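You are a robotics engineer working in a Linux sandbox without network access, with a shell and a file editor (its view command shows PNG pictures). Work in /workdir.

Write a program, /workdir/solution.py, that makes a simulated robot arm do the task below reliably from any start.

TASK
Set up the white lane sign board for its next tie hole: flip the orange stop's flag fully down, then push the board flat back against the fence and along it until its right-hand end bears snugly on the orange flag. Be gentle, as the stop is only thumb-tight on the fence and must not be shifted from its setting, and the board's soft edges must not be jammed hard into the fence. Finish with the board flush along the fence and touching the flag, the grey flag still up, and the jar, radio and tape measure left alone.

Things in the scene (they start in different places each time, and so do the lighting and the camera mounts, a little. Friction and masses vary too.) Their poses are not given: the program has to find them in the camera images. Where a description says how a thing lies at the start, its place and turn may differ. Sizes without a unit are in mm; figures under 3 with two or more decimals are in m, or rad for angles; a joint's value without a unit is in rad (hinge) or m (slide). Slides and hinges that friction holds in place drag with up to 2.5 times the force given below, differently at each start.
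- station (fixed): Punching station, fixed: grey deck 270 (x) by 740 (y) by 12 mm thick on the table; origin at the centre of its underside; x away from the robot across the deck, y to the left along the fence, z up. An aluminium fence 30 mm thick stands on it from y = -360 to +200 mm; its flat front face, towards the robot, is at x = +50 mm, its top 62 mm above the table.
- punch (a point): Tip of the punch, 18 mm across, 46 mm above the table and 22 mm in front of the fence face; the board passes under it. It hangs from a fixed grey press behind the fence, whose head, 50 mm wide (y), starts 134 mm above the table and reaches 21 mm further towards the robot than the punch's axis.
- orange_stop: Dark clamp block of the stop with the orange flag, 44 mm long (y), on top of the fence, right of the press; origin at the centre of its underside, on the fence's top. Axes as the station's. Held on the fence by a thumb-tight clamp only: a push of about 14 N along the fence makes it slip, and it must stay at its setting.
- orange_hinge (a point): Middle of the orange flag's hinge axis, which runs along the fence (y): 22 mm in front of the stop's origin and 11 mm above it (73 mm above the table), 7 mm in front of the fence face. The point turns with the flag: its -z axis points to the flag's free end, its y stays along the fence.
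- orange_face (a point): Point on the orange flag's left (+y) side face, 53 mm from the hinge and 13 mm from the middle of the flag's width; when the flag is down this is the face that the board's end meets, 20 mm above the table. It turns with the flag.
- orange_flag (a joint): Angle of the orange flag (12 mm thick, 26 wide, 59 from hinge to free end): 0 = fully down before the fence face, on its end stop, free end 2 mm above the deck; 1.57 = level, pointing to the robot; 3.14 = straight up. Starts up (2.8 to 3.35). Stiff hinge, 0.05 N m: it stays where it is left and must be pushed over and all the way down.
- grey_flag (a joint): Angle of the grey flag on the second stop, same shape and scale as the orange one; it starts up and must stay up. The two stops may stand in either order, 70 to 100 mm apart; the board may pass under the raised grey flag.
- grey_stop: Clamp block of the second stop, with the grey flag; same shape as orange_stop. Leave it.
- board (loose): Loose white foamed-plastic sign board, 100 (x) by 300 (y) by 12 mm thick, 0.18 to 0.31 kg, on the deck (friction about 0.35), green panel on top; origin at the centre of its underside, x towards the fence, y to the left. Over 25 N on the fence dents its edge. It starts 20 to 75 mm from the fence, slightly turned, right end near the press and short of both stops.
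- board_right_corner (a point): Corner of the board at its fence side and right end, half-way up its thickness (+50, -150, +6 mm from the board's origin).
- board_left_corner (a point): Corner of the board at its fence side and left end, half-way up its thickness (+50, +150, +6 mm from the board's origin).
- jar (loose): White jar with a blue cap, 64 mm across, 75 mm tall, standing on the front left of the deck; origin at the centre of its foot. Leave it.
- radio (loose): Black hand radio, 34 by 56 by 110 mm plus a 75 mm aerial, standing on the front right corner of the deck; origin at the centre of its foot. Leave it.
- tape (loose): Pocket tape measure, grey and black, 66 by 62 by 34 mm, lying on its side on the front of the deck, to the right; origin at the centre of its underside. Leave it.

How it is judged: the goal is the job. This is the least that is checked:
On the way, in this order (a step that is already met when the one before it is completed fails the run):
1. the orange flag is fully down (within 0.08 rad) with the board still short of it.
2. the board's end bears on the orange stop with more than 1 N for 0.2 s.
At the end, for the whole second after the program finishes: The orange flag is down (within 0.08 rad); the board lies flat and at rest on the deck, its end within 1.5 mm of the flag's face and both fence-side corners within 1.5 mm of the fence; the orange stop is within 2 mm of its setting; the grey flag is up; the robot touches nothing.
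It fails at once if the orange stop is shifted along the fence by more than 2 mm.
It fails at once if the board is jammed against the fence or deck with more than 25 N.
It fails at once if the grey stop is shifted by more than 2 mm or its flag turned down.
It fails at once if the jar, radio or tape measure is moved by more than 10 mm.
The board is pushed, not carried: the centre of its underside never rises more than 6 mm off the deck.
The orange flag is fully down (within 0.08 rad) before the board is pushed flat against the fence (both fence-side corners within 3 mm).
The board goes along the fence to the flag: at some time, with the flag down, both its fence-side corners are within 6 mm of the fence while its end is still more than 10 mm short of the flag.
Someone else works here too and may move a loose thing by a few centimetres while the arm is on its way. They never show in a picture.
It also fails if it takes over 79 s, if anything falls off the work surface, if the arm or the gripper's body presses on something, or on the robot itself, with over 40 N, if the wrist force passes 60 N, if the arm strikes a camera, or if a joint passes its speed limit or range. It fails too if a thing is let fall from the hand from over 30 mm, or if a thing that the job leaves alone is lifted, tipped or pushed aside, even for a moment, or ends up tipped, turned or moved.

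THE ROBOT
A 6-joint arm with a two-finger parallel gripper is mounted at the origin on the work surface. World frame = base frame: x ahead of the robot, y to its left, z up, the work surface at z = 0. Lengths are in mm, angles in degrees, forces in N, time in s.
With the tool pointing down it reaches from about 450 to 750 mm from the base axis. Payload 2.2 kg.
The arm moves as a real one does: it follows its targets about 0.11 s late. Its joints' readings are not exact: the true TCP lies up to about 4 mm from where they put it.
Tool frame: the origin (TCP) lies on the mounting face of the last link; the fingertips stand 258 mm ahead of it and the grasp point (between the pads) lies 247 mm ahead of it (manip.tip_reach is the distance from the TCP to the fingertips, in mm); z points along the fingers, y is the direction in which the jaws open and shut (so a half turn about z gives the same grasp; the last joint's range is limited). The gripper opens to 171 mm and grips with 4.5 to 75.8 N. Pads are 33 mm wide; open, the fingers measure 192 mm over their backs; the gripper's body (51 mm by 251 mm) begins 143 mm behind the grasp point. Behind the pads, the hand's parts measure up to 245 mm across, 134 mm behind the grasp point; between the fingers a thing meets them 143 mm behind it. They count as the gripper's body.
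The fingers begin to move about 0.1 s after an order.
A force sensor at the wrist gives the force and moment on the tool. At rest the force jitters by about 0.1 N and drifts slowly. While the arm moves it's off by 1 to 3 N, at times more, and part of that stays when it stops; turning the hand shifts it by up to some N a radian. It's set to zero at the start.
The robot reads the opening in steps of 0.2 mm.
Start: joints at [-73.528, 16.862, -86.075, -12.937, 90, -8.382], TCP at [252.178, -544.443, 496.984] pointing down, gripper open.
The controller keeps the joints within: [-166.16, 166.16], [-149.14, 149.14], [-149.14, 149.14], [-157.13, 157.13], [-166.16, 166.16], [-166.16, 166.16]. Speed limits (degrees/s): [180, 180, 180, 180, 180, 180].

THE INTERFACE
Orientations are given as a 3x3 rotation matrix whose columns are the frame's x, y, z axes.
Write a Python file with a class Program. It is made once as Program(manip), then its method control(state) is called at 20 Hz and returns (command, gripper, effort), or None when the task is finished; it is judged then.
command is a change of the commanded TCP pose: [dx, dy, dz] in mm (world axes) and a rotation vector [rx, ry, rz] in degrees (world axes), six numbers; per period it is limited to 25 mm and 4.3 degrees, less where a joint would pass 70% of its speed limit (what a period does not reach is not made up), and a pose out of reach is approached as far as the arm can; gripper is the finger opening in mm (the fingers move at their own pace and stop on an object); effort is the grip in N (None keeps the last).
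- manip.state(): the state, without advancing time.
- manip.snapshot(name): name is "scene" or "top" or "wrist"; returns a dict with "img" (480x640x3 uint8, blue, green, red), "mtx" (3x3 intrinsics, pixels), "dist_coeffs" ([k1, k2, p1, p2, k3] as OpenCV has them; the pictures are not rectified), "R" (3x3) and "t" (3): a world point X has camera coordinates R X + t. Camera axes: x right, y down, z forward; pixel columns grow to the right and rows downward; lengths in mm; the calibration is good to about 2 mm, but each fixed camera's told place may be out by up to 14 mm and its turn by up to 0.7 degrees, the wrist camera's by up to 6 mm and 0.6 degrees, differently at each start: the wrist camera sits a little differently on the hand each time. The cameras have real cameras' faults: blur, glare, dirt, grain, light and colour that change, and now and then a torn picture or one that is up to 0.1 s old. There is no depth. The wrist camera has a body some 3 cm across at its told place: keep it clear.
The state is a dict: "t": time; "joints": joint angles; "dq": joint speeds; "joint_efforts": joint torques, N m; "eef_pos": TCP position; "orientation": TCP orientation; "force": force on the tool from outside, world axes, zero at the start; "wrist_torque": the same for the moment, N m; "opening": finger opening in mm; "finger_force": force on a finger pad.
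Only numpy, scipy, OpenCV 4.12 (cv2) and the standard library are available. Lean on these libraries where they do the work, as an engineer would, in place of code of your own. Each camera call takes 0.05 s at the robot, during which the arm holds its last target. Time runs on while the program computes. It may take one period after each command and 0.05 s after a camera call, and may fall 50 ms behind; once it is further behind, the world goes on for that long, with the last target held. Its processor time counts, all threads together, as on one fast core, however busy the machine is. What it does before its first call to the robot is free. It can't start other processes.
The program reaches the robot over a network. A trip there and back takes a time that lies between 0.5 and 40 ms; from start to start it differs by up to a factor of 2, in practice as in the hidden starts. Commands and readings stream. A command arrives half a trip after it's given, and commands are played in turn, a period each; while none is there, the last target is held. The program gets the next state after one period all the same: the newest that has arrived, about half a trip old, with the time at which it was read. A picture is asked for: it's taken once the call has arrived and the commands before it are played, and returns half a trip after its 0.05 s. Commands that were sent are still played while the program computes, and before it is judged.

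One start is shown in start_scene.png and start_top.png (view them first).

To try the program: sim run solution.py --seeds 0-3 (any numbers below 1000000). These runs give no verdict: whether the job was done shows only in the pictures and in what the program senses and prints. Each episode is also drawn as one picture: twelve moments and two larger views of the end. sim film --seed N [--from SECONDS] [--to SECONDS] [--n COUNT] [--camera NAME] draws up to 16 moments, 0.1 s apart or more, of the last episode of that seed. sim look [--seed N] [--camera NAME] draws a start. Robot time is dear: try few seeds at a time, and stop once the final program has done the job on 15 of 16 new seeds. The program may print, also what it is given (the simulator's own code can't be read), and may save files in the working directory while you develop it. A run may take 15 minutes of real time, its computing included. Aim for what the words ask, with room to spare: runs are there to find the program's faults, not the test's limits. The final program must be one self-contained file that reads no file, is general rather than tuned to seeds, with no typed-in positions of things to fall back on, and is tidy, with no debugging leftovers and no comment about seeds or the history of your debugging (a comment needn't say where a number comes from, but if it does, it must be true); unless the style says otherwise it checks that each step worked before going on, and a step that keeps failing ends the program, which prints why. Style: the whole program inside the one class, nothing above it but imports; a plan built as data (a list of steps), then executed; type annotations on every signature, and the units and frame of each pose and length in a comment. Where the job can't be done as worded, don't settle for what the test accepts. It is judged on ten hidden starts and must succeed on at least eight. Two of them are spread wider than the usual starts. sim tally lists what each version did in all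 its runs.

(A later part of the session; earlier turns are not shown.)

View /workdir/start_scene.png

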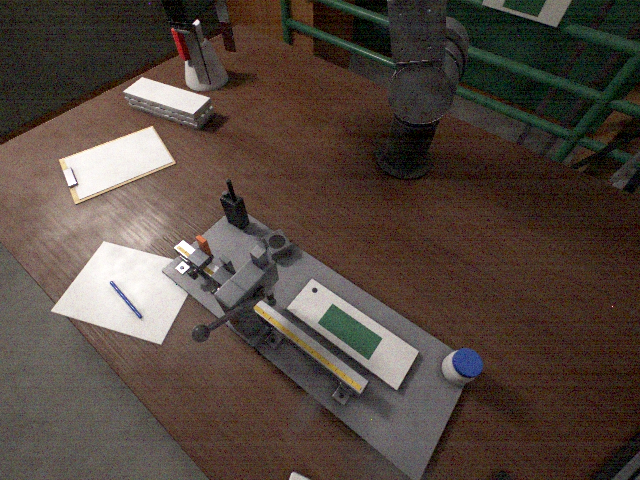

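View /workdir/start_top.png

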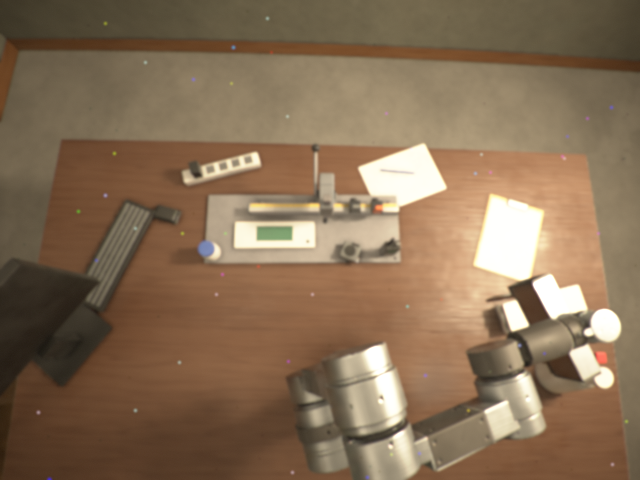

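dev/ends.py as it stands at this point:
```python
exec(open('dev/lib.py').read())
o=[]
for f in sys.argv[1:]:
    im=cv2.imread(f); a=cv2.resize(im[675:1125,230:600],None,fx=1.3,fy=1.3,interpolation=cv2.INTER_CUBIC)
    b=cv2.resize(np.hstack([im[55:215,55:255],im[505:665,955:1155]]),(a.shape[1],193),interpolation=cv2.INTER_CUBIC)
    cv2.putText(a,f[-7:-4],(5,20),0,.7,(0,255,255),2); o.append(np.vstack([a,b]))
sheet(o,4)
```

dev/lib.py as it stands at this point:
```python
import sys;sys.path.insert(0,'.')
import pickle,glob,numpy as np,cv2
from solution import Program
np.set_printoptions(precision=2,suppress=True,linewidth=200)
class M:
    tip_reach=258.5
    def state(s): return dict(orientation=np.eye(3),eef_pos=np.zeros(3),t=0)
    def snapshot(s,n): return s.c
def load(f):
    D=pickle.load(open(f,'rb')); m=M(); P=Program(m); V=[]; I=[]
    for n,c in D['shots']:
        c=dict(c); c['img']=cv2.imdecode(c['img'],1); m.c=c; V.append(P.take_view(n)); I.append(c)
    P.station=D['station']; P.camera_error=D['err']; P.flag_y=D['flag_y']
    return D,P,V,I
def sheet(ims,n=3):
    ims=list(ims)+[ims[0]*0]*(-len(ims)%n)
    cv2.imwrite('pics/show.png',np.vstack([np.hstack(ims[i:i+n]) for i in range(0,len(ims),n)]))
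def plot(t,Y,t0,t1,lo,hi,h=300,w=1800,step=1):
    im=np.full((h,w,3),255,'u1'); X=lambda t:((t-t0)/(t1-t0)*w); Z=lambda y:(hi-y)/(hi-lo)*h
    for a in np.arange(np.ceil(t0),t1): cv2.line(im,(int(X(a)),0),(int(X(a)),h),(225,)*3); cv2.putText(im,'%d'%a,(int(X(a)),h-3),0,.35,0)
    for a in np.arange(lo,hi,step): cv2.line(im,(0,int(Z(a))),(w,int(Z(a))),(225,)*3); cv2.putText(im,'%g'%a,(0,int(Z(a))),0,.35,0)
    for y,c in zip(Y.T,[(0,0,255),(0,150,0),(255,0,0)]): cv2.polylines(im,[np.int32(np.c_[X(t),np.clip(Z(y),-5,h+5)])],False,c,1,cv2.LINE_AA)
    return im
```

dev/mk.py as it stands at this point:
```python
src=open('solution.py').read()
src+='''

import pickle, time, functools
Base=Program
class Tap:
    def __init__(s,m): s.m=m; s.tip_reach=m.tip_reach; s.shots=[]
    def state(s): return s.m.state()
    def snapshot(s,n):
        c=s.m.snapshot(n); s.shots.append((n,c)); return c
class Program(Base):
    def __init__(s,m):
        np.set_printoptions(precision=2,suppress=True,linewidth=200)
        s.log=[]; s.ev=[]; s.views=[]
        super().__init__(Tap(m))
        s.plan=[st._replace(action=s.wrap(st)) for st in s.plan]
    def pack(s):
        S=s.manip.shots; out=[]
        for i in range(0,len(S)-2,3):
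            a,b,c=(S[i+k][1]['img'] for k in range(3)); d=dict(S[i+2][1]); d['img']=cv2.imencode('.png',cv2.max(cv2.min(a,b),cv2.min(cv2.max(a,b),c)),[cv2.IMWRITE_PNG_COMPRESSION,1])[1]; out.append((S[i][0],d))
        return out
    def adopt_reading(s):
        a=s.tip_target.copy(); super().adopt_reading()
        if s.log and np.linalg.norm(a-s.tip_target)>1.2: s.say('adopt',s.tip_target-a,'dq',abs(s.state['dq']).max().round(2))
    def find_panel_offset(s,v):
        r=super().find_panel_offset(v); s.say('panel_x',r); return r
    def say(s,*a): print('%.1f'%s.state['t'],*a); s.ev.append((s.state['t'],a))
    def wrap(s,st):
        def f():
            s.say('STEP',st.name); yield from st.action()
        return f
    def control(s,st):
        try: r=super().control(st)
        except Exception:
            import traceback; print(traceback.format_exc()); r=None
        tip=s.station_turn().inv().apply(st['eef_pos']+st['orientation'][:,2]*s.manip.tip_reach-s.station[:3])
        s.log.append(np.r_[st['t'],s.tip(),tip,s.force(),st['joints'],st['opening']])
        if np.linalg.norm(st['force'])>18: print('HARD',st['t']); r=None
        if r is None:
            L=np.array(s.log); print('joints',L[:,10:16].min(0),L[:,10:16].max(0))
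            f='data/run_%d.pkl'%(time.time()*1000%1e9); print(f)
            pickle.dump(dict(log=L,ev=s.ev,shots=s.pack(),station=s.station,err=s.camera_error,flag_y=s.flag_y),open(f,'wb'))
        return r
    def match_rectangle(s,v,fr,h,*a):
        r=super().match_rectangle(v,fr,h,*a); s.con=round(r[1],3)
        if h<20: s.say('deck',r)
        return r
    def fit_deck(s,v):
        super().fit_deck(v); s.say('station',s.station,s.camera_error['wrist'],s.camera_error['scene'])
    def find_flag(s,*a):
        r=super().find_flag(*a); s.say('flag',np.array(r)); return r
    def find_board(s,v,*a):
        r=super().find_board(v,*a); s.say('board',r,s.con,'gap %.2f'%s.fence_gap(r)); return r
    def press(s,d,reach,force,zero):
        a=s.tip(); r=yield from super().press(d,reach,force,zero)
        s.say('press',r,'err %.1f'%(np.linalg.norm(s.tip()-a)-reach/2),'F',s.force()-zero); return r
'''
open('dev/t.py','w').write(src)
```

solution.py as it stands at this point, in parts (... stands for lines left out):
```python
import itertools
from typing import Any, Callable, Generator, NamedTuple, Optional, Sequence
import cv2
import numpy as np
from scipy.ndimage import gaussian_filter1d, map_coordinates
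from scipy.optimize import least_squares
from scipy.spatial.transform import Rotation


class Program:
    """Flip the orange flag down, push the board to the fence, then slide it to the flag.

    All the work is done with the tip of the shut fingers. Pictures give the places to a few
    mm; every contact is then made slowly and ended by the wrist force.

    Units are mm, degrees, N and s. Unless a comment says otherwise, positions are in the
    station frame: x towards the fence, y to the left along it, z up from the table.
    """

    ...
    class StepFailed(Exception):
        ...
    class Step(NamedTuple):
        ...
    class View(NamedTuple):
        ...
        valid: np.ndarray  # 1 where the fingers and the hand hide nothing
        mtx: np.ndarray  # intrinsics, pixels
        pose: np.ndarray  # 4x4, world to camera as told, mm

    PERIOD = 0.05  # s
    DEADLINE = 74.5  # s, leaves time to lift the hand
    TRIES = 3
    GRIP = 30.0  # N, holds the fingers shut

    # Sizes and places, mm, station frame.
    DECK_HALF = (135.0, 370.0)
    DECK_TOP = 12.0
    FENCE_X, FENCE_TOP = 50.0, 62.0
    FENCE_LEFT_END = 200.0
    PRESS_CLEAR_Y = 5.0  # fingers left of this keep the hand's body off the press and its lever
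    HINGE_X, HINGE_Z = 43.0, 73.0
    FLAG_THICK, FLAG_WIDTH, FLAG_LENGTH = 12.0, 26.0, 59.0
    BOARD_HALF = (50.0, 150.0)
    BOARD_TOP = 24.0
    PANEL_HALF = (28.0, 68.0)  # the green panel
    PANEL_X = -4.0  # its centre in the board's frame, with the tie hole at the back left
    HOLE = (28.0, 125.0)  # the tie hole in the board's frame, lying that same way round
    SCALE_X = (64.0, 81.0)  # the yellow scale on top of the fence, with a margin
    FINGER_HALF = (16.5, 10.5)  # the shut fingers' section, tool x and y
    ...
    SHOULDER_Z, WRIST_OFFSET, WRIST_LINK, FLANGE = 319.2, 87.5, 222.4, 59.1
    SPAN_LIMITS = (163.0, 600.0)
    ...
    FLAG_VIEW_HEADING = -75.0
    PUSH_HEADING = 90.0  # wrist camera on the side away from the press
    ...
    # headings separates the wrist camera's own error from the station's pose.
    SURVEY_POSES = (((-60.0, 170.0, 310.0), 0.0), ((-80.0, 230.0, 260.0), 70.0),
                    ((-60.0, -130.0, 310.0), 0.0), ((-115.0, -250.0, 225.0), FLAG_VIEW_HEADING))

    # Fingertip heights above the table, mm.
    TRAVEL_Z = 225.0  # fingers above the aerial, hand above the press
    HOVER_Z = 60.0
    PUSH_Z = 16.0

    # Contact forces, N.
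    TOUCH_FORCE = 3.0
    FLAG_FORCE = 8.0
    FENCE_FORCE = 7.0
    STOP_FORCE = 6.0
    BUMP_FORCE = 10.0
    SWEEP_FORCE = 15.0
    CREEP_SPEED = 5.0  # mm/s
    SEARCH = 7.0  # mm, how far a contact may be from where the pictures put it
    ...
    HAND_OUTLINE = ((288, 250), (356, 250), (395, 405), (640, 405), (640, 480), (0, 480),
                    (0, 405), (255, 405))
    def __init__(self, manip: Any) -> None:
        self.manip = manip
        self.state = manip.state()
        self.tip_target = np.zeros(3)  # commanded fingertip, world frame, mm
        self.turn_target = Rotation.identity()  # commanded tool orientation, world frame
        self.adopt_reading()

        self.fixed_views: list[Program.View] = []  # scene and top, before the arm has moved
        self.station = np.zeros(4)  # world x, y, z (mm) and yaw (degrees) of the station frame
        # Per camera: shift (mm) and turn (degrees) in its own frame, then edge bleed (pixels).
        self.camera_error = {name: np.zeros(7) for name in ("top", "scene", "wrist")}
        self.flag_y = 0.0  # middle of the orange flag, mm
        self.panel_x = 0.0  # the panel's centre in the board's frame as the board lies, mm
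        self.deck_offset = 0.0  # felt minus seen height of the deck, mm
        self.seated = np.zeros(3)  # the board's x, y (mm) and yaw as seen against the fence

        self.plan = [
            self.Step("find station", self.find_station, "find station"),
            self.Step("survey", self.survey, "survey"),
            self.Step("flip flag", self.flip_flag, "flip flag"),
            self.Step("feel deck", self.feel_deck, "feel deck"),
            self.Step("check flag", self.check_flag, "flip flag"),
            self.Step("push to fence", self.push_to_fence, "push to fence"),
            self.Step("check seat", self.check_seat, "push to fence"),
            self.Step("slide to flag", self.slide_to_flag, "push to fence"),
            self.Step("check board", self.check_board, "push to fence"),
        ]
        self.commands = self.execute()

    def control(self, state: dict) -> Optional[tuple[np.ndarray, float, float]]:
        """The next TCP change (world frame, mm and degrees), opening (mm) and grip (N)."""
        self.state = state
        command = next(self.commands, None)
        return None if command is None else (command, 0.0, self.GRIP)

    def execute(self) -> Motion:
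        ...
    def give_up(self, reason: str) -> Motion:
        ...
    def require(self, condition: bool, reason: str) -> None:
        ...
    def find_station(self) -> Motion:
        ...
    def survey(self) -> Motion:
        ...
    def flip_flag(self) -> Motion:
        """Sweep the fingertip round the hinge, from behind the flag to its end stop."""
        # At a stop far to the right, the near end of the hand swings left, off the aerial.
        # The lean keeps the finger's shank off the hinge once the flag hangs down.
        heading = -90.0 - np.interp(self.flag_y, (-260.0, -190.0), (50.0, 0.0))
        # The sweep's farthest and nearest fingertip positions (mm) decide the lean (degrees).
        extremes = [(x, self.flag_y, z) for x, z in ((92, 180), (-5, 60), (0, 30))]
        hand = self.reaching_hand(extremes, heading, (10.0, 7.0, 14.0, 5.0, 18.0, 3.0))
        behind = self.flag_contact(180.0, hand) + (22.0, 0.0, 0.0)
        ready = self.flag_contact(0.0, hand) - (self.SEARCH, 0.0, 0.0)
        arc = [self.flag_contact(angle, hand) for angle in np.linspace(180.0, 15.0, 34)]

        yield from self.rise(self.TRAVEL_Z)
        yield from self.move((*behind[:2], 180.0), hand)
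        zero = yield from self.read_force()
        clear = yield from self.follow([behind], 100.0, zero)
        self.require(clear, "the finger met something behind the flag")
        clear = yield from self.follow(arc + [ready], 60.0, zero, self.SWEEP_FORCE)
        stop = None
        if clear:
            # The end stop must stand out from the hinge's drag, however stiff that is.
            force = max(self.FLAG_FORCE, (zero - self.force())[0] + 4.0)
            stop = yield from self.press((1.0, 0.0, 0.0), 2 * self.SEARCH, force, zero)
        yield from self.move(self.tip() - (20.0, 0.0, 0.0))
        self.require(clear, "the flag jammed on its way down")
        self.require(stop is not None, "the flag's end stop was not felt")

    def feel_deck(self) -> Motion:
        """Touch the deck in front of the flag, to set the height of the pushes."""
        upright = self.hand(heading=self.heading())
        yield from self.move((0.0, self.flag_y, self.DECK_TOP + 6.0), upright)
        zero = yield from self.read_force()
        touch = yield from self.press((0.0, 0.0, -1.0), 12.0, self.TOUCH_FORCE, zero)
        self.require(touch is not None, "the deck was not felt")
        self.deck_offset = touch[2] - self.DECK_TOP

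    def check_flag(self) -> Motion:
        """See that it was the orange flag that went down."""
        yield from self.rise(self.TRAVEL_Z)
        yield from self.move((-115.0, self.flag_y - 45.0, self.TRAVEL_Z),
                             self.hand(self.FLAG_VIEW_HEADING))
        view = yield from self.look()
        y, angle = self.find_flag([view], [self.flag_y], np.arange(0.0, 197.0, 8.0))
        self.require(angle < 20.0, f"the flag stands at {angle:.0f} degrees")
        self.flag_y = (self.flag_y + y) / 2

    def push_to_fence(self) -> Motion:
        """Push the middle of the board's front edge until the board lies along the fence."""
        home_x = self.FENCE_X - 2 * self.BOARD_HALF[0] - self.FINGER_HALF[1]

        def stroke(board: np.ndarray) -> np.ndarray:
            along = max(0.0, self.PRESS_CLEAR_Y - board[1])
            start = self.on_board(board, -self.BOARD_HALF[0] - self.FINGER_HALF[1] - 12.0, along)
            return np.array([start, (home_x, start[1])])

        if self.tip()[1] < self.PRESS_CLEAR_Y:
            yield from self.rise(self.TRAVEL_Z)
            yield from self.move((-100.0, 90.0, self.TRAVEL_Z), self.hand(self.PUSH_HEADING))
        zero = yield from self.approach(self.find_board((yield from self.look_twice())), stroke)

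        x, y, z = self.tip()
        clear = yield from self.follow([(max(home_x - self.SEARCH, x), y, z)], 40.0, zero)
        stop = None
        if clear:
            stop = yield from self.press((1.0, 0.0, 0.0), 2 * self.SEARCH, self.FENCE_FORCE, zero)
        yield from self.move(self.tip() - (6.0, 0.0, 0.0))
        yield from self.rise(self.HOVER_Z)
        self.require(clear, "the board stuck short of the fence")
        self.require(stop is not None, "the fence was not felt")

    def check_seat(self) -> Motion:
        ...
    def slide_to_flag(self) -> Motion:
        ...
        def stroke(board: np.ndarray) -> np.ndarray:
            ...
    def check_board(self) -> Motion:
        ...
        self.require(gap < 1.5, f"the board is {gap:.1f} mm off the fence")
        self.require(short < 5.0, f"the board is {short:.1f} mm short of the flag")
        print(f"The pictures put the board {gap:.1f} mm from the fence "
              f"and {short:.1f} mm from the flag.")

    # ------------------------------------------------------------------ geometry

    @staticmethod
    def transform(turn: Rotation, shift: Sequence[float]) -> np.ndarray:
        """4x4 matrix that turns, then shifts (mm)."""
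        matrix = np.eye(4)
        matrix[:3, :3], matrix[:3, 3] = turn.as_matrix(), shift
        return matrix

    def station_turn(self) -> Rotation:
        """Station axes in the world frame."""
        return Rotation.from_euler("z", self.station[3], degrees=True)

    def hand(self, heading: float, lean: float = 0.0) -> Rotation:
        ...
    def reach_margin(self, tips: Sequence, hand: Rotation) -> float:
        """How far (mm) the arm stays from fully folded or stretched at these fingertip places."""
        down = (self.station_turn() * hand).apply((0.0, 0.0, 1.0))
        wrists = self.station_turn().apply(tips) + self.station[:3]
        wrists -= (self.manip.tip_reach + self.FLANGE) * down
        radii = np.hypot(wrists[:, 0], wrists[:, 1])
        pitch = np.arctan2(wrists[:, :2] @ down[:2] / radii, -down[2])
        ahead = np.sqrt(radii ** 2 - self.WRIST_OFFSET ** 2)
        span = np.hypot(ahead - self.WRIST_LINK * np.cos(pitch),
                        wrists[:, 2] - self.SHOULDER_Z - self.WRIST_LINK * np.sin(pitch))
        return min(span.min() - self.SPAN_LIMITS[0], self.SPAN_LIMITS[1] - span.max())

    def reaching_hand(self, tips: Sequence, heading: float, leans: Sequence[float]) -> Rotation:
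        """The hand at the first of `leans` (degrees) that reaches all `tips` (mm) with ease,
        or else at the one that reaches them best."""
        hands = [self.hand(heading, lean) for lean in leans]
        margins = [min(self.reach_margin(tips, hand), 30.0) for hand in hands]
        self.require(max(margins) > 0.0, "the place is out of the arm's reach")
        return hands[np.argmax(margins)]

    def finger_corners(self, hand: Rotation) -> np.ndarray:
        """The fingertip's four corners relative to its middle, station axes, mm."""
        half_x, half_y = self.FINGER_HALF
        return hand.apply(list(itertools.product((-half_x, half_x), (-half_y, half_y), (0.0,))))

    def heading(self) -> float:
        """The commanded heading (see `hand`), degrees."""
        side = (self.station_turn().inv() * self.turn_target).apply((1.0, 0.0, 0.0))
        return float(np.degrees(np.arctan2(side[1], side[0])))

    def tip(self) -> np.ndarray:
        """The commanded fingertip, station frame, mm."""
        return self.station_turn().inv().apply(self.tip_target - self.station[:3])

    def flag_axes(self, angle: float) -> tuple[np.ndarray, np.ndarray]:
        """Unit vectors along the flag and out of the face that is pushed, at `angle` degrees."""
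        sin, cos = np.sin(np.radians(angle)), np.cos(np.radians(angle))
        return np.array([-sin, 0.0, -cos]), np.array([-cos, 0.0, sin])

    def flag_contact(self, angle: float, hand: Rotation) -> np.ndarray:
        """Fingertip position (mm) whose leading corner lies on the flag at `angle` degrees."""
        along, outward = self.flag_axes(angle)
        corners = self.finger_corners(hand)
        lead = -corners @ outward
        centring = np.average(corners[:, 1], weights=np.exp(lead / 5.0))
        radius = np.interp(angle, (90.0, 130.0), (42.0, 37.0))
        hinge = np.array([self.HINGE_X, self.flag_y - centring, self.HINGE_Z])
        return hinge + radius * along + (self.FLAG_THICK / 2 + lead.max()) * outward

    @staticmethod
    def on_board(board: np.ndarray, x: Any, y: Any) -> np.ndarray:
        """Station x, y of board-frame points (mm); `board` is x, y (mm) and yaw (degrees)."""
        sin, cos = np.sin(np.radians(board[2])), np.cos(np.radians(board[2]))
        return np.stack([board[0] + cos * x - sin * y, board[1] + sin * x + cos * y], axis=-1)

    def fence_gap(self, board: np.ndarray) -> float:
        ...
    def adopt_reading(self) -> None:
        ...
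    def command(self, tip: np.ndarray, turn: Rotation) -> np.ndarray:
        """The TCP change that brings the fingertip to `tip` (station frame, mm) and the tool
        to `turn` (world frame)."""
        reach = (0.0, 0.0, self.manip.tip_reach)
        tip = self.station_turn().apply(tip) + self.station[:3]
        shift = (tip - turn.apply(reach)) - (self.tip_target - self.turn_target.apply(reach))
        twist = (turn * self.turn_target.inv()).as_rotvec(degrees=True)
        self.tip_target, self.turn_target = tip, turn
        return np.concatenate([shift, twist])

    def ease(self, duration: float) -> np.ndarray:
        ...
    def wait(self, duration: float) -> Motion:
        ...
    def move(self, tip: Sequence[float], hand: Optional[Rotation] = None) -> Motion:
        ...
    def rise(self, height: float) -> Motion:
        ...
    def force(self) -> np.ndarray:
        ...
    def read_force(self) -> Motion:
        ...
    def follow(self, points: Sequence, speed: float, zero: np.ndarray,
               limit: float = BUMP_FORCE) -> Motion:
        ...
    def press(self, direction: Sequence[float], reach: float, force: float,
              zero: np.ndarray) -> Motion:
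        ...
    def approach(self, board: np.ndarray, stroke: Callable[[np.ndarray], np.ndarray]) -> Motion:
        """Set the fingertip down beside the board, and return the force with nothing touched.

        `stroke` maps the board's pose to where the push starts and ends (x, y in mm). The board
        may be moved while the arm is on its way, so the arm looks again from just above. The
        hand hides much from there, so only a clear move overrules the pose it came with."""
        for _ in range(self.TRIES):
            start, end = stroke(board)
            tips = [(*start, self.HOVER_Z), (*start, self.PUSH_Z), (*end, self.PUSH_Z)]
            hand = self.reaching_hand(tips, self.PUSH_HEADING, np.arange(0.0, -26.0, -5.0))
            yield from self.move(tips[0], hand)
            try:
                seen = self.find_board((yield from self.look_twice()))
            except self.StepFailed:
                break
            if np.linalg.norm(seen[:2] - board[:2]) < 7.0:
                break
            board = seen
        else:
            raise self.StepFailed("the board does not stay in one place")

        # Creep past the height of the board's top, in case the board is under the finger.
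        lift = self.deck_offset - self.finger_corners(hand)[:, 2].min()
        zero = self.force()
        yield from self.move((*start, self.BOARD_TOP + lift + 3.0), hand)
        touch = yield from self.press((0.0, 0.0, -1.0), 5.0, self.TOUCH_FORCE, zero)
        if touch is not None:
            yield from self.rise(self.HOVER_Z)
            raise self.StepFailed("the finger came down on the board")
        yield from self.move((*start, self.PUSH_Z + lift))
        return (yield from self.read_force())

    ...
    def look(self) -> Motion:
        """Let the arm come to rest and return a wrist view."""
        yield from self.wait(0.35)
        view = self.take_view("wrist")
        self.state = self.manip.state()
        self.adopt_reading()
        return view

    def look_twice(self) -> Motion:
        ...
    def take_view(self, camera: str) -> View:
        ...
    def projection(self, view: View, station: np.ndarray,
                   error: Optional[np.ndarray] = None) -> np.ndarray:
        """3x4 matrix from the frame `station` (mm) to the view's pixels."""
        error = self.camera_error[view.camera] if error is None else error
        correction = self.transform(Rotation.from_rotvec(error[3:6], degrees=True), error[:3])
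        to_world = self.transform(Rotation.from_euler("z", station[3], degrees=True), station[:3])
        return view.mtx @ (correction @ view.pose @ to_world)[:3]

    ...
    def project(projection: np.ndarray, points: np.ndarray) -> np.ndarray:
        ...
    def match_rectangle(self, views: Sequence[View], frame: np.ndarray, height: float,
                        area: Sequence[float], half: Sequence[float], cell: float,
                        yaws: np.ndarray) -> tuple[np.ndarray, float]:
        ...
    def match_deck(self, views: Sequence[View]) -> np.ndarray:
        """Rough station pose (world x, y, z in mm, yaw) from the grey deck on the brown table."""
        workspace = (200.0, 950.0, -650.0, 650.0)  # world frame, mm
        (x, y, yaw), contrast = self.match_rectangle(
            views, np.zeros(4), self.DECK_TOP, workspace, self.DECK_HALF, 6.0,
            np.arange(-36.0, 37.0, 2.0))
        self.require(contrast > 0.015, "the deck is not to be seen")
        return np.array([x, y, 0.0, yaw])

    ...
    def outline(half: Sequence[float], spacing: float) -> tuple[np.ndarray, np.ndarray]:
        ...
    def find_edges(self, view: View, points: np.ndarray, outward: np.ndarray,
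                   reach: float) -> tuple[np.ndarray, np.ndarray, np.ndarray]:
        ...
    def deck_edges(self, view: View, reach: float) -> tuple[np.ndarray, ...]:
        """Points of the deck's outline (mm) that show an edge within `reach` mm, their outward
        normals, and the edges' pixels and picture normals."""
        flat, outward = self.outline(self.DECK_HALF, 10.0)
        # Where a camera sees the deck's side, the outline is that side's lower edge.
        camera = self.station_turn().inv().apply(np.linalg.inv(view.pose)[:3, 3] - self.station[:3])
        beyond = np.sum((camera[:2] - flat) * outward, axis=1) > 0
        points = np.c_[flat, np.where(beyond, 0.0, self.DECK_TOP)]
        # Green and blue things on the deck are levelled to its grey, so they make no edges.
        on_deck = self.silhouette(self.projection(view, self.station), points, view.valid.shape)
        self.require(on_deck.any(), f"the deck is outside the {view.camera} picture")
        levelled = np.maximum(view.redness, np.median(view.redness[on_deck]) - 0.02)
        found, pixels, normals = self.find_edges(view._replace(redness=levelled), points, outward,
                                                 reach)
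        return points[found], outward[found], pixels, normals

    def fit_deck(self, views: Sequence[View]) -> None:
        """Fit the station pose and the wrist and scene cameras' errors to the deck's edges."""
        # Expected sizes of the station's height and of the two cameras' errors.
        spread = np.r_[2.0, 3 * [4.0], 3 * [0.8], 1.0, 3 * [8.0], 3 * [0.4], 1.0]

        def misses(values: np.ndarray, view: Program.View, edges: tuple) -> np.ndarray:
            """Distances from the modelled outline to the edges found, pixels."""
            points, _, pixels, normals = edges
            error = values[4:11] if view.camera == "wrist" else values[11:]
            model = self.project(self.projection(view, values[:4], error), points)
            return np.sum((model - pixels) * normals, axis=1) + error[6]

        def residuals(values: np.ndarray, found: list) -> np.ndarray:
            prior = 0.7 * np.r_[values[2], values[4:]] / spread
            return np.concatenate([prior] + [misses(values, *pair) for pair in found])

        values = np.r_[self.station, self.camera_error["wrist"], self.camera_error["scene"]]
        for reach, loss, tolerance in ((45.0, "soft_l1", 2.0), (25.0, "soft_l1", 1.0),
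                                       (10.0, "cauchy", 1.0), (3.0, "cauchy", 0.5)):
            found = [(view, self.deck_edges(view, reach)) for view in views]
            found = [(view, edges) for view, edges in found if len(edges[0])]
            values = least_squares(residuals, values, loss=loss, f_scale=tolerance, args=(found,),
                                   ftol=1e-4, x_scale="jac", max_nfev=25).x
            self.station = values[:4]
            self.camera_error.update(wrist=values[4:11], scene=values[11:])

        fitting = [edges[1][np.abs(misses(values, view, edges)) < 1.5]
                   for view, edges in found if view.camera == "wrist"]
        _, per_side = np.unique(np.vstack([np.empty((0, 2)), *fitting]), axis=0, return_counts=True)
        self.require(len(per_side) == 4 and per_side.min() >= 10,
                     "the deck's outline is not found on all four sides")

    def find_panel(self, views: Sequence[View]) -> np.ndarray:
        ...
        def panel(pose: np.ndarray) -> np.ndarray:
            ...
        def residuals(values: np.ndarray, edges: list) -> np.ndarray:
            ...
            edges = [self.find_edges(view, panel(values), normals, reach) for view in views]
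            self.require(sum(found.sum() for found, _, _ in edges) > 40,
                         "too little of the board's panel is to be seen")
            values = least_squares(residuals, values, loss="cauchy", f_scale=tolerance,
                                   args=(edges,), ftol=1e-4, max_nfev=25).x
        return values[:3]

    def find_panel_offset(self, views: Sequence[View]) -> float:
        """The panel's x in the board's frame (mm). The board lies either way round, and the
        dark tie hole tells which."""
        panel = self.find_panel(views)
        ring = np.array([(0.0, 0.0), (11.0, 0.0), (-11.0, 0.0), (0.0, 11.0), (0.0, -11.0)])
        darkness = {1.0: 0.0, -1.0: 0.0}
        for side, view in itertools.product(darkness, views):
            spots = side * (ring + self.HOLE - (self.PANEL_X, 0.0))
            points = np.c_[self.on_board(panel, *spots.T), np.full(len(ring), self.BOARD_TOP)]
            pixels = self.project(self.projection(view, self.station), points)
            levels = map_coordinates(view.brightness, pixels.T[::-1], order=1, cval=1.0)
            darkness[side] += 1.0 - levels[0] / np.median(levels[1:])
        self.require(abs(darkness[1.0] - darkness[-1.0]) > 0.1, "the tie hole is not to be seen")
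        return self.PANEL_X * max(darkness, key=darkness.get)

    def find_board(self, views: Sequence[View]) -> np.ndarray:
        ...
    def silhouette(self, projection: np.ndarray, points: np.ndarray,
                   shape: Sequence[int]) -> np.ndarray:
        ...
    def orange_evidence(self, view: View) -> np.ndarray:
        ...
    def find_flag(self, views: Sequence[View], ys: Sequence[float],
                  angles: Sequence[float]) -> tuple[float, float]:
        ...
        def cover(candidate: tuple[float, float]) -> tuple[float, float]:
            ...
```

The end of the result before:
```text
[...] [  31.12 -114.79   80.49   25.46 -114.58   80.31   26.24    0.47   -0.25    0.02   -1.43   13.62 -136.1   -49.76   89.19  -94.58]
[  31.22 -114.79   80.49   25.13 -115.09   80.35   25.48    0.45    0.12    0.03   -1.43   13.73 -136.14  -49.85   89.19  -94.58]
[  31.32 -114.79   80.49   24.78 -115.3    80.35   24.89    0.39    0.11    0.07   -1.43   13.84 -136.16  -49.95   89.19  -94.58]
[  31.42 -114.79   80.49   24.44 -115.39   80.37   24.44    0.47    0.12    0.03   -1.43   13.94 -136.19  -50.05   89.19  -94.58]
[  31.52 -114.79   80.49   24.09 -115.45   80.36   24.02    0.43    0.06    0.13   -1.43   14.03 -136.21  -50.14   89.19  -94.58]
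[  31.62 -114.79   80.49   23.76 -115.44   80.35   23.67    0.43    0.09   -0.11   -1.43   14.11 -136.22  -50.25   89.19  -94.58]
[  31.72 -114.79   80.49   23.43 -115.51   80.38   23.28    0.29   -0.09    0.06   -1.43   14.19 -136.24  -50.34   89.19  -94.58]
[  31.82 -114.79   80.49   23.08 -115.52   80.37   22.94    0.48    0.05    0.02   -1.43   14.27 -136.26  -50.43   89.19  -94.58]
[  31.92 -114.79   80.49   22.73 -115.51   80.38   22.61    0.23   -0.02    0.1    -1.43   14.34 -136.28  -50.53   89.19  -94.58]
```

```bash
cd /workdir; sim film --seed 115 --from 28.7 --to 32.8 --n 12 --camera wrist; python3 - <<'E'
exec(open('dev/lib.py').read())
for f in ('pics/part_3_115.png',sorted(glob.glob('pics/part_5_115.png'))[0]):
    im=cv2.imread(f).astype(int); r=[]
    for k in range(12):
        t=im[k//4*225:k//4*225+225,k%4*300:k%4*300+300]; g=np.clip((t[...,1]-t[...,2])/25.,0,1)*((t[...,1]-t[...,2])>8)
        top=np.argmax(g[30:].sum(1)>20)+30; r.append((round(g[top+12:top+30].sum()/18,1),top))
    print(f,[(float(a),int(b)) for a,b in r])
D=pickle.load(open('data/run_220881675.pkl','rb'));L=D['log']
cv2.imwrite('pics/show.png',np.vstack([plot(L[:,0],L[:,7:10],12,37,-12,12,400,1800,2),plot(L[:,0],L[:,[3,6]],12,37,0,40,400,1800,4)]))
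E
```

View /workdir/pics/show.png

View /workdir/pics/film_53_115.png

```text
picture: /workdir/pics/part_5_115.png
pics/part_3_115.png [(26.6, 72), (35.7, 71), (47.3, 69), (46.2, 68), (46.6, 68), (51.8, 68), (52.3, 68), (52.7, 68), (53.0, 68), (53.2, 68), (54.7, 69), (54.8, 69)]
pics/part_5_115.png [(26.0, 72), (33.9, 71), (45.1, 69), (44.8, 68), (44.6, 68), (48.6, 68), (51.3, 68), (51.9, 68), (52.1, 68), (52.5, 68), (53.8, 69), (54.0, 69)]
```

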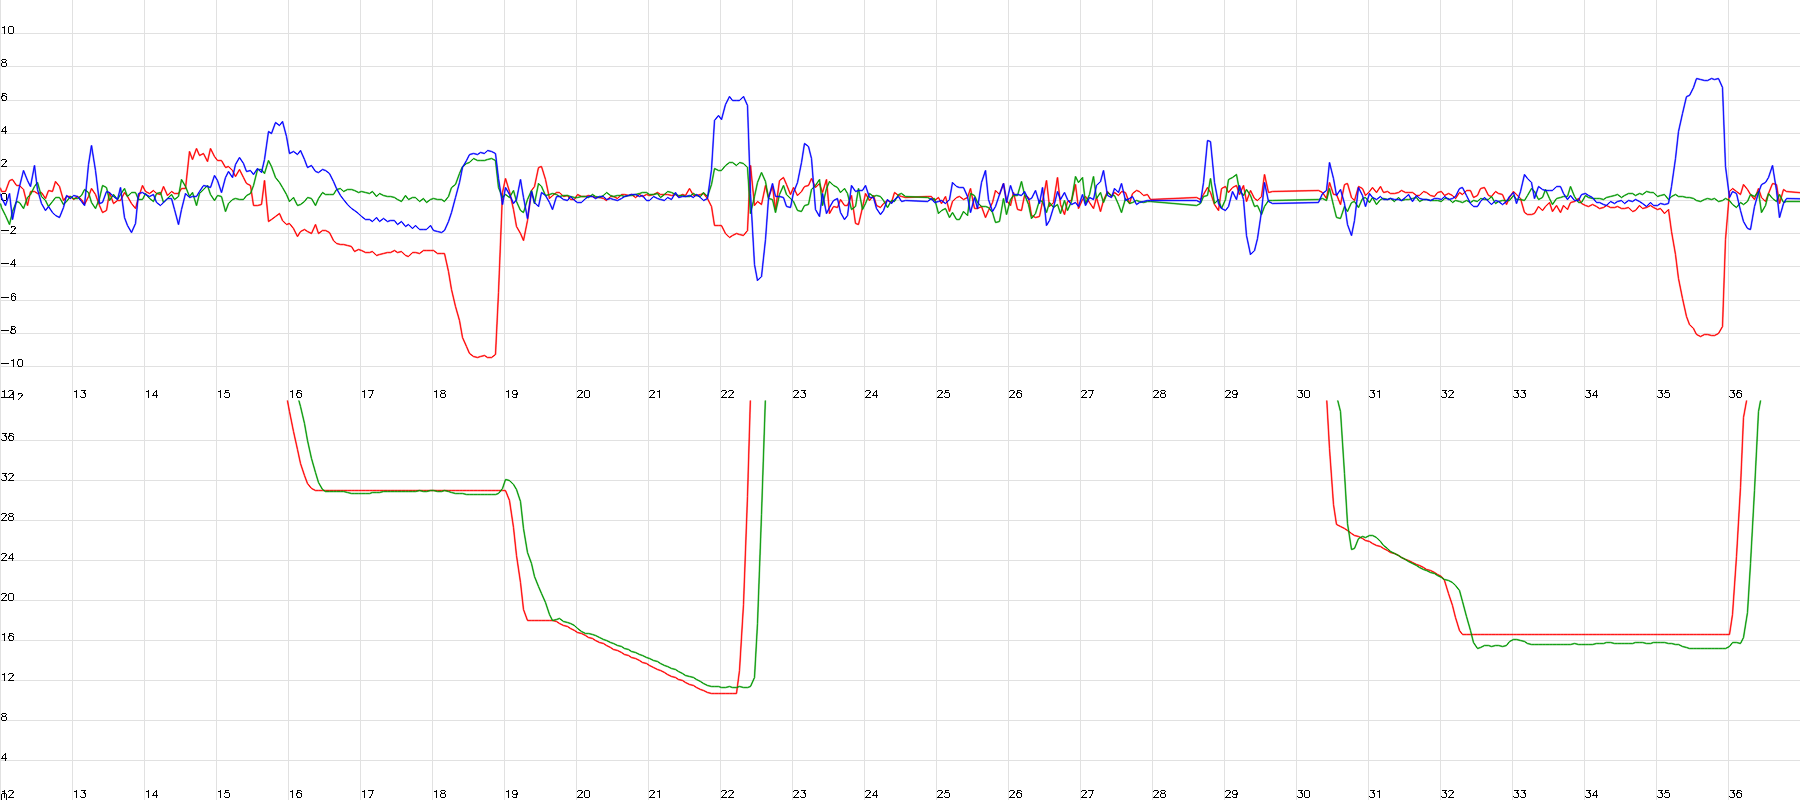

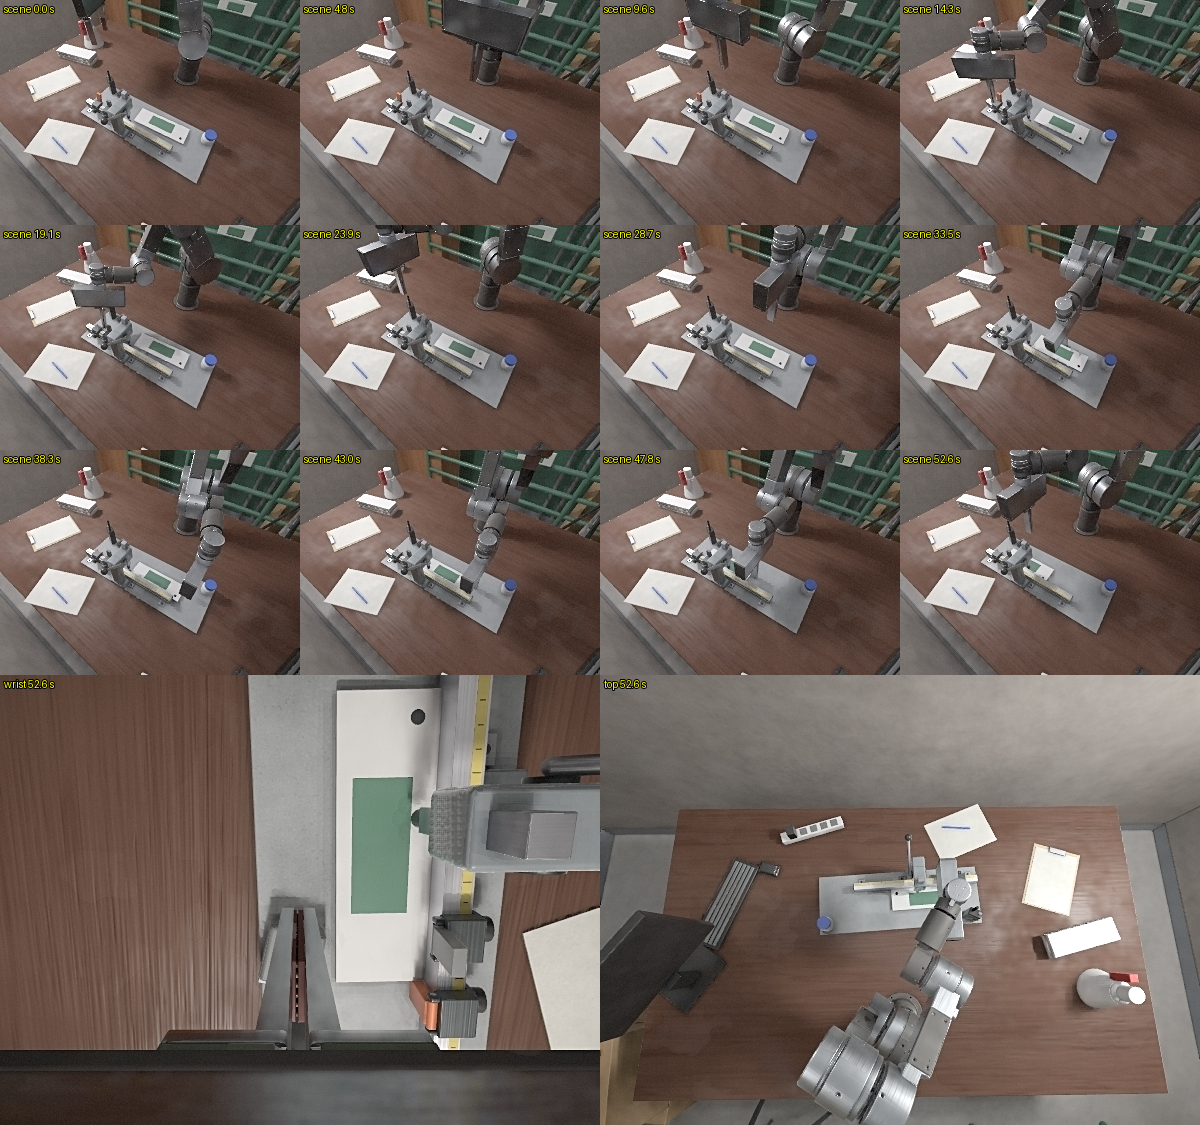

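```bash
cd /workdir; python3 - <<'E'
s=open('solution.py').read()
def rep(a,b):
    global s
    assert s.count(a)==1,a
    s=s.replace(a,b)
def between(a,b,new):
    global s
    i=s.index(a); j=s.index(b,i) if b else len(s); s=s[:i]+new+s[j:]

# station height is the table's
rep('''        # Expected sizes of the station's height and of the two cameras' errors.
        spread = np.r_[2.0, 3 * [4.0], 3 * [0.8], 1.0, 3 * [8.0], 3 * [0.4], 1.0]
''','''        # The unknowns are the station (3), the wrist camera (7) and the scene camera (7).
        # Expected sizes of the two cameras' errors, mm, degrees and pixels:
        spread = np.r_[3 * [5.0], 3 * [0.8], 1.0, 3 * [8.0], 3 * [0.4], 1.0]
''')
rep('values[4:11] if view.camera == "wrist" else values[11:]','values[3:10] if view.camera == "wrist" else values[10:]')
rep("self.projection(view, values[:4], error)","self.projection(view, values[:3], error)")
rep("0.7 * np.r_[values[2], values[4:]] / spread","0.7 * values[3:] / spread")
rep("self.station = values[:4]","self.station = values[:3]")
rep("wrist=values[4:11], scene=values[11:]","wrist=values[3:10], scene=values[10:]")
rep("self.station = np.zeros(4)  # world x, y, z (mm) and yaw (degrees) of the station frame","self.station = np.zeros(3)  # world x, y (mm) and yaw (degrees); it stands on the table")
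rep('''        return Rotation.from_euler("z", self.station[3], degrees=True)
''','''        return Rotation.from_euler("z", self.station[2], degrees=True)

    def to_world(self, points: Sequence) -> np.ndarray:
        """Station-frame points in the world frame, mm."""
        return self.station_turn().apply(points) + (*self.station[:2], 0.0)

    def to_station(self, points: np.ndarray) -> np.ndarray:
        """World-frame points in the station frame, mm."""
        return self.station_turn().inv().apply(points - (*self.station[:2], 0.0))
''')
rep("self.station_turn().apply(tips) + self.station[:3]\n        wrists -= (self.manip.tip_reach + self.FLANGE) * down","self.to_world(tips) - (self.manip.tip_reach + self.FLANGE) * down")
rep("self.station_turn().inv().apply(self.tip_target - self.station[:3])","self.to_station(self.tip_target)")
rep("self.station_turn().apply(tip) + self.station[:3]","self.to_world(tip)")
rep("self.station_turn().inv().apply(np.linalg.inv(view.pose)[:3, 3] - self.station[:3])","self.to_station(np.linalg.inv(view.pose)[:3, 3])")
rep('''        to_world = self.transform(Rotation.from_euler("z", station[3], degrees=True), station[:3])
        return view.mtx @ (correction @ view.pose @ to_world)[:3]''','''        x, y, yaw = station
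        placement = self.transform(Rotation.from_euler("z", yaw, degrees=True), (x, y, 0.0))
        return view.mtx @ (correction @ view.pose @ placement)[:3]''')
rep('''"""3x4 matrix from the frame `station` (mm) to the view's pixels."""''','''"""3x4 matrix to the view's pixels from the frame at `station` (world x, y in mm, yaw)."""''')
rep("(world x, y, z in mm, yaw)","(world x, y in mm, yaw)")
rep("(x, y, yaw), contrast = self.match_rectangle(\n            views, np.zeros(4),","station, contrast = self.match_rectangle(\n            views, np.zeros(3),")
rep("return np.array([x, y, 0.0, yaw])","return station")

# one-finger flip for stations close to the base
rep("All the work is done with the tip of the shut fingers.","The work is done with the tip of the shut fingers.")
rep("    GRIP = 30.0  # N, holds the fingers shut\n","    GRIP = 30.0  # N, holds the fingers in place\n    WIDE_OPENING = 165.0  # mm\n")
rep("(command, 0.0, self.GRIP)","(command, self.opening, self.GRIP)")
rep('''        self.adopt_reading()

        self.fixed''','''        self.opening = 0.0  # commanded finger opening, mm
        self.adopt_reading()

        self.fixed''')
rep("PUSH_Z = 16.0","PUSH_Z = 17.0")
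between("        # At a stop far to the right","        stop = None\n        if clear:\n            # The end",'''        # The lean keeps the finger's shank off the hinge once the flag hangs down. At a stop far
        # to the right, the near end of the hand swings left, off the aerial. Close to the base
        # the hand opens and its near finger does the work, which keeps the elbow from folding.
        swung = -90.0 - np.interp(self.flag_y, (-260.0, -190.0), (50.0, 0.0))
        ways = [(self.hand(swung, lean), 0.0) for lean in (10.0, 7.0, 14.0, 18.0)]
        ways += [(self.hand(-90.0, lean), self.WIDE_OPENING) for lean in (7.0, 4.0)]
        hand, opening = ways[self.easiest([(self.flag_sweep(*way), way[0]) for way in ways])]
        above, behind, *arc, away = self.flag_sweep(hand, opening)

        yield from self.rise(self.TRAVEL_Z)
        yield from self.move(above, hand)
        yield from self.set_opening(opening)
        zero = yield from self.read_force()
        clear = yield from self.follow([behind], 100.0, zero)
        self.require(clear, "the finger met something behind the flag")
        clear = yield from self.follow(arc, 60.0, zero, self.SWEEP_FORCE)
''')
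rep("        yield from self.move(self.tip() - (20.0, 0.0, 0.0))\n","        yield from self.move(away if clear else self.tip() - (10.0, 0.0, 0.0))\n")
between("        upright = self.hand(","    def check_flag",'''        x, y = self.opening / 2, self.flag_y
        yield from self.move((x, y, self.DECK_TOP + 14.0), self.hand(self.heading()))
        zero = yield from self.read_force()
        clear = yield from self.follow([(x, y, self.DECK_TOP + 5.0)], 25.0, zero)
        self.require(clear, "the finger met something above the deck")
        touch = yield from self.press((0.0, 0.0, -1.0), 11.0, self.TOUCH_FORCE, zero)
        self.require(touch is not None, "the deck was not felt")
        self.deck_offset = touch[2] - self.DECK_TOP

''')
rep('''went down."""
        yield from self.rise(self.TRAVEL_Z)
''','''went down."""
        yield from self.rise(self.TRAVEL_Z)
        yield from self.set_opening(0.0)
''')
between("    def reaching_hand(","    def heading(",'''    def easiest(self, options: Sequence[tuple[Sequence, Rotation]]) -> int:
        """Index of the first option (fingertip places in mm, hand) that the arm reaches with
        ease, or else of the one that it reaches best."""
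        margins = [min(self.reach_margin(tips, hand), 30.0) for tips, hand in options]
        self.require(max(margins) > 0.0, "the place is out of the arm's reach")
        return int(np.argmax(margins))

    def finger_corners(self, hand: Rotation, opening: float = 0.0) -> np.ndarray:
        """The four corners of the working tip, from the point midway between the fingertips
        (station axes, mm). The working tip is both fingers when shut, else the one at tool +y."""
        half_x, thick = self.FINGER_HALF
        sides = (opening / 2, opening / 2 + thick) if opening else (-thick, thick)
        return hand.apply(list(itertools.product((-half_x, half_x), sides, (0.0,))))

''')
between("    def flag_contact(","    @staticmethod\n    def on_board",'''    def flag_contact(self, angle: float, corners: np.ndarray) -> np.ndarray:
        """Fingertip position (mm) that lays the leading one of `corners` on the middle of the
        flag at `angle` degrees."""
        along, outward = self.flag_axes(angle)
        middle = corners.mean(axis=0)
        lead = (middle - corners) @ outward
        centring = np.average(corners[:, 1] - middle[1], weights=np.exp(lead / 5.0))
        radius = np.interp(angle, (90.0, 130.0), (42.0, 37.0))
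        hinge = np.array([self.HINGE_X, self.flag_y - centring, self.HINGE_Z])
        return hinge + radius * along + (self.FLAG_THICK / 2 + lead.max()) * outward - middle

    def flag_sweep(self, hand: Rotation, opening: float) -> np.ndarray:
        """Fingertip positions (mm): above and behind the raised flag, round the hinge to just
        short of the end stop, and last the place to draw back to."""
        corners = self.finger_corners(hand, opening)
        arc = [self.flag_contact(angle, corners) for angle in np.linspace(180.0, 15.0, 34)]
        behind, home = arc[0] + (22.0, 0.0, 0.0), self.flag_contact(0.0, corners)
        return np.array([behind + (0.0, 0.0, 70.0), behind, *arc,
                         home - (self.SEARCH, 0.0, 0.0), home - (18.0, 0.0, 0.0)])

''')
rep('''        for _ in range(self.TRIES):
            start, end''','''        hands = [self.hand(self.PUSH_HEADING, lean) for lean in np.arange(0.0, -31.0, -5.0)]
        for _ in range(self.TRIES):
            start, end''')
rep("hand = self.reaching_hand(tips, self.PUSH_HEADING, np.arange(0.0, -26.0, -5.0))","hand = hands[self.easiest([(tips, hand) for hand in hands])]")
between("        if touch is not None:\n            yield from self.rise","        return (yield from self.read_force())",'''        clear = touch is None and (yield from self.follow([(*start, self.PUSH_Z + lift)], 12.0, zero))
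        if not clear:
            yield from self.rise(self.HOVER_Z)
            raise self.StepFailed("the finger came down on something")
''')
rep("        clear = touch is None and (yield from self.follow([(*start, self.PUSH_Z + lift)], 12.0, zero))","        down = [(*start, self.PUSH_Z + lift)]\n        clear = touch is None and (yield from self.follow(down, 12.0, zero))")
rep('''    def rise(''','''    def set_opening(self, opening: float) -> Motion:
        """Move the fingers to `opening` mm and wait until they are there."""
        self.opening, limit = opening, self.state["t"] + 3.0
        while abs(self.state["opening"] - opening) > 2.0:
            self.require(self.state["t"] < limit, "the fingers did not reach their opening")
            yield np.zeros(6)

    def rise(''')
open('solution.py','w').write(s)
m=open('dev/mk.py').read()
m=m.replace("s.station_turn().inv().apply(st['eef_pos']+st['orientation'][:,2]*s.manip.tip_reach-s.station[:3])","s.to_station(st['eef_pos']+st['orientation'][:,2]*s.manip.tip_reach)")
m=m.replace("    def find_panel_offset(","""    def easiest(s,o):
        i=super().easiest(o); s.say('option',i,'margin %.0f'%s.reach_margin(*o[i])); return i
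    def find_panel_offset(""")
open('dev/mk.py','w').write(m)
E
awk 'length>100' solution.py; grep -n "station\[" solution.py; rm data/run_*; python3 dev/mk.py; sim run dev/t.py --seeds 112,115
```

```text
324:        return Rotation.from_euler("z", self.station[2], degrees=True)
328:        return self.station_turn().apply(points) + (*self.station[:2], 0.0)
332:        return self.station_turn().inv().apply(points - (*self.station[:2], 0.0))
seed 112: ran (53.95 s, 2.93 s of it while the program computed)
  peaks (forces smoothed over 0.04 s; joint_speed as a share of its limit): {'wrist_N': 16.24, 'joint_speed': 0.43}
  printed:
    0.0 STEP find station
    0.0 deck (array([428., 118.,  -6.]), 0.062443364411592484)
    0.0 STEP survey
    0.0 deck (array([428., 118.,  -6.]), 0.062443364411592484)
    4.4 adopt [ 4.19 -2.87  6.25] dq 0.29
    4.4 deck (array([428., 112.,  -6.]), 0.051092381278673805)
    11.6 station [419.41 111.66  -6.07] [-0.83  1.35  1.92  0.29  0.57 -1.45  1.43] [-0.25  5.65 -9.04 -0.05 -0.58 -0.27  0.02]
    11.6 flag [-193.  190.]
    11.6 panel_x -4.0
    11.6 STEP flip flag
    11.6 option 4 margin 68
    20.1 press [ 120.14 -193.     41.69] err 1.3 F [-9.47  0.54  5.31]
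    20.4 STEP feel deck
    23.6 press [  82.5  -193.     10.93] err 0.6 F [-6.49  2.59 15.07]
    23.6 STEP check flag
    27.3 flag [-192.    4.]
    27.3 STEP push to fence
    30.6 board [-45.8   67.43   4.5 ] 0.067 gap 57.74
    30.6 option 3 margin 47
    32.2 adopt [1.02 0.34 1.05] dq 0.13
    32.2 board [-45.26  68.91   4.75] 0.068 gap 57.86
    34.2 press None err 2.6 F [-0.01 -0.08  0.1 ]
    38.2 press [-60.11  61.74  18.64] err 0.4 F [-8.37 -1.3   8.55]
    38.9 STEP check seat
    39.4 adopt [-1.43 -0.39 -1.32] dq 0.17
    39.4 board [ 2.27 65.35  0.32] 0.064 gap -1.44
    39.4 STEP slide to flag
    39.4 option 0 margin 89
    41.2 board [ 0.96 64.22 -0.1 ] 0.036 gap 1.59
    43.4 press None err 2.6 F [ 0.28 -0.09  0.13]
    48.1 press [-17.29 135.82  15.93] err 1.2 F [-1.09  6.07 -1.01]
    49.5 STEP check board
    51.8 board [  2.29 -28.94   0.22] 0.07 gap 0.55
    The pictures put the board 0.6 mm from the fence and 0.6 mm from the flag.
    Done: the flag is down and the board is flush and against it.
    joints [ -73.53  -46.73 -139.54  -76.31   89.63  -88.98] [ 33.28  34.08 -86.66  21.47  94.77  76.57]
    data/run_221075404.pkl
seed 115: ran (53.82 s, 2.06 s of it while the program computed)
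  peaks (forces smoothed over 0.04 s; joint_speed as a share of its limit): {'wrist_N': 10.77, 'joint_speed': 0.5}
  printed:
    0.0 STEP find station
    0.0 deck (array([506.,  -2.,   4.]), 0.0539308562874794)
    0.0 STEP survey
    0.0 deck (array([506.,  -2.,   4.]), 0.0539308562874794)
    3.9 adopt [ 4.22 -2.09  6.22] dq 0.31
    3.9 deck (array([506.,  -2.,   4.]), 0.0578628679116567)
    11.5 station [503.95  -0.33   3.24] [-3.1  -3.55 10.    0.39  0.22 -0.97  1.8 ] [-3.21 -4.   -4.81  0.17 -0.67 -0.23 -0.04]
    11.5 flag [-279.  168.]
    11.5 panel_x -4.0
    11.5 STEP flip flag
    11.5 option 0 margin 155
    19.1 press [  20.49 -282.47   31.  ] err 2.6 F [-9.56  2.06  2.2 ]
    19.4 STEP feel deck
    23.1 press [   0.   -279.     10.23] err 1.3 F [-2.3   1.93  7.28]
    23.1 STEP check flag
    25.7 flag [-278.    0.]
    25.7 STEP push to fence
    29.1 board [-42.39  84.91   3.54] 0.071 gap 51.74
    29.1 option 2 margin 61
    30.8 board [-41.45  84.71   3.63] 0.073 gap 51.04
    32.8 press None err 2.7 F [-0.01 -0.19 -0.09]
    36.7 press [-60.13  80.44  17.05] err 0.4 F [-8.52  0.05  6.93]
    37.4 STEP check seat
    38.0 adopt [-1.26 -0.03 -1.3 ] dq 0.31
    38.0 board [ 1.83 82.57 -0.04] 0.069 gap -1.73
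    38.0 STEP slide to flag
    38.0 option 0 margin 89
    39.8 board [ 1.61 81.61  0.08] 0.035 gap 0.42
    41.8 press None err 2.5 F [0.15 0.02 0.31]
    48.3 press [-16.62  49.35  15.23] err 1.7 F [-2.32  6.23  2.63]
    49.7 STEP check board
    51.9 board [   1.48 -114.9     0.18] 0.055 gap 0.82
    The pictures put the board 0.8 mm from the fence and 0.6 mm from the flag.
    Done: the flag is down and the board is flush and against it.
    joints [ -73.53  -21.2  -136.56  -69.99   89.18 -124.44] [ 19.36  38.86 -86.66  17.27  97.06 102.81]
    data/run_221078521.pkl
seed 112 drawn, picture: /workdir/pics/film_55_112.png
seed 115 drawn, picture: /workdir/pics/film_55_115.png
2 run
```

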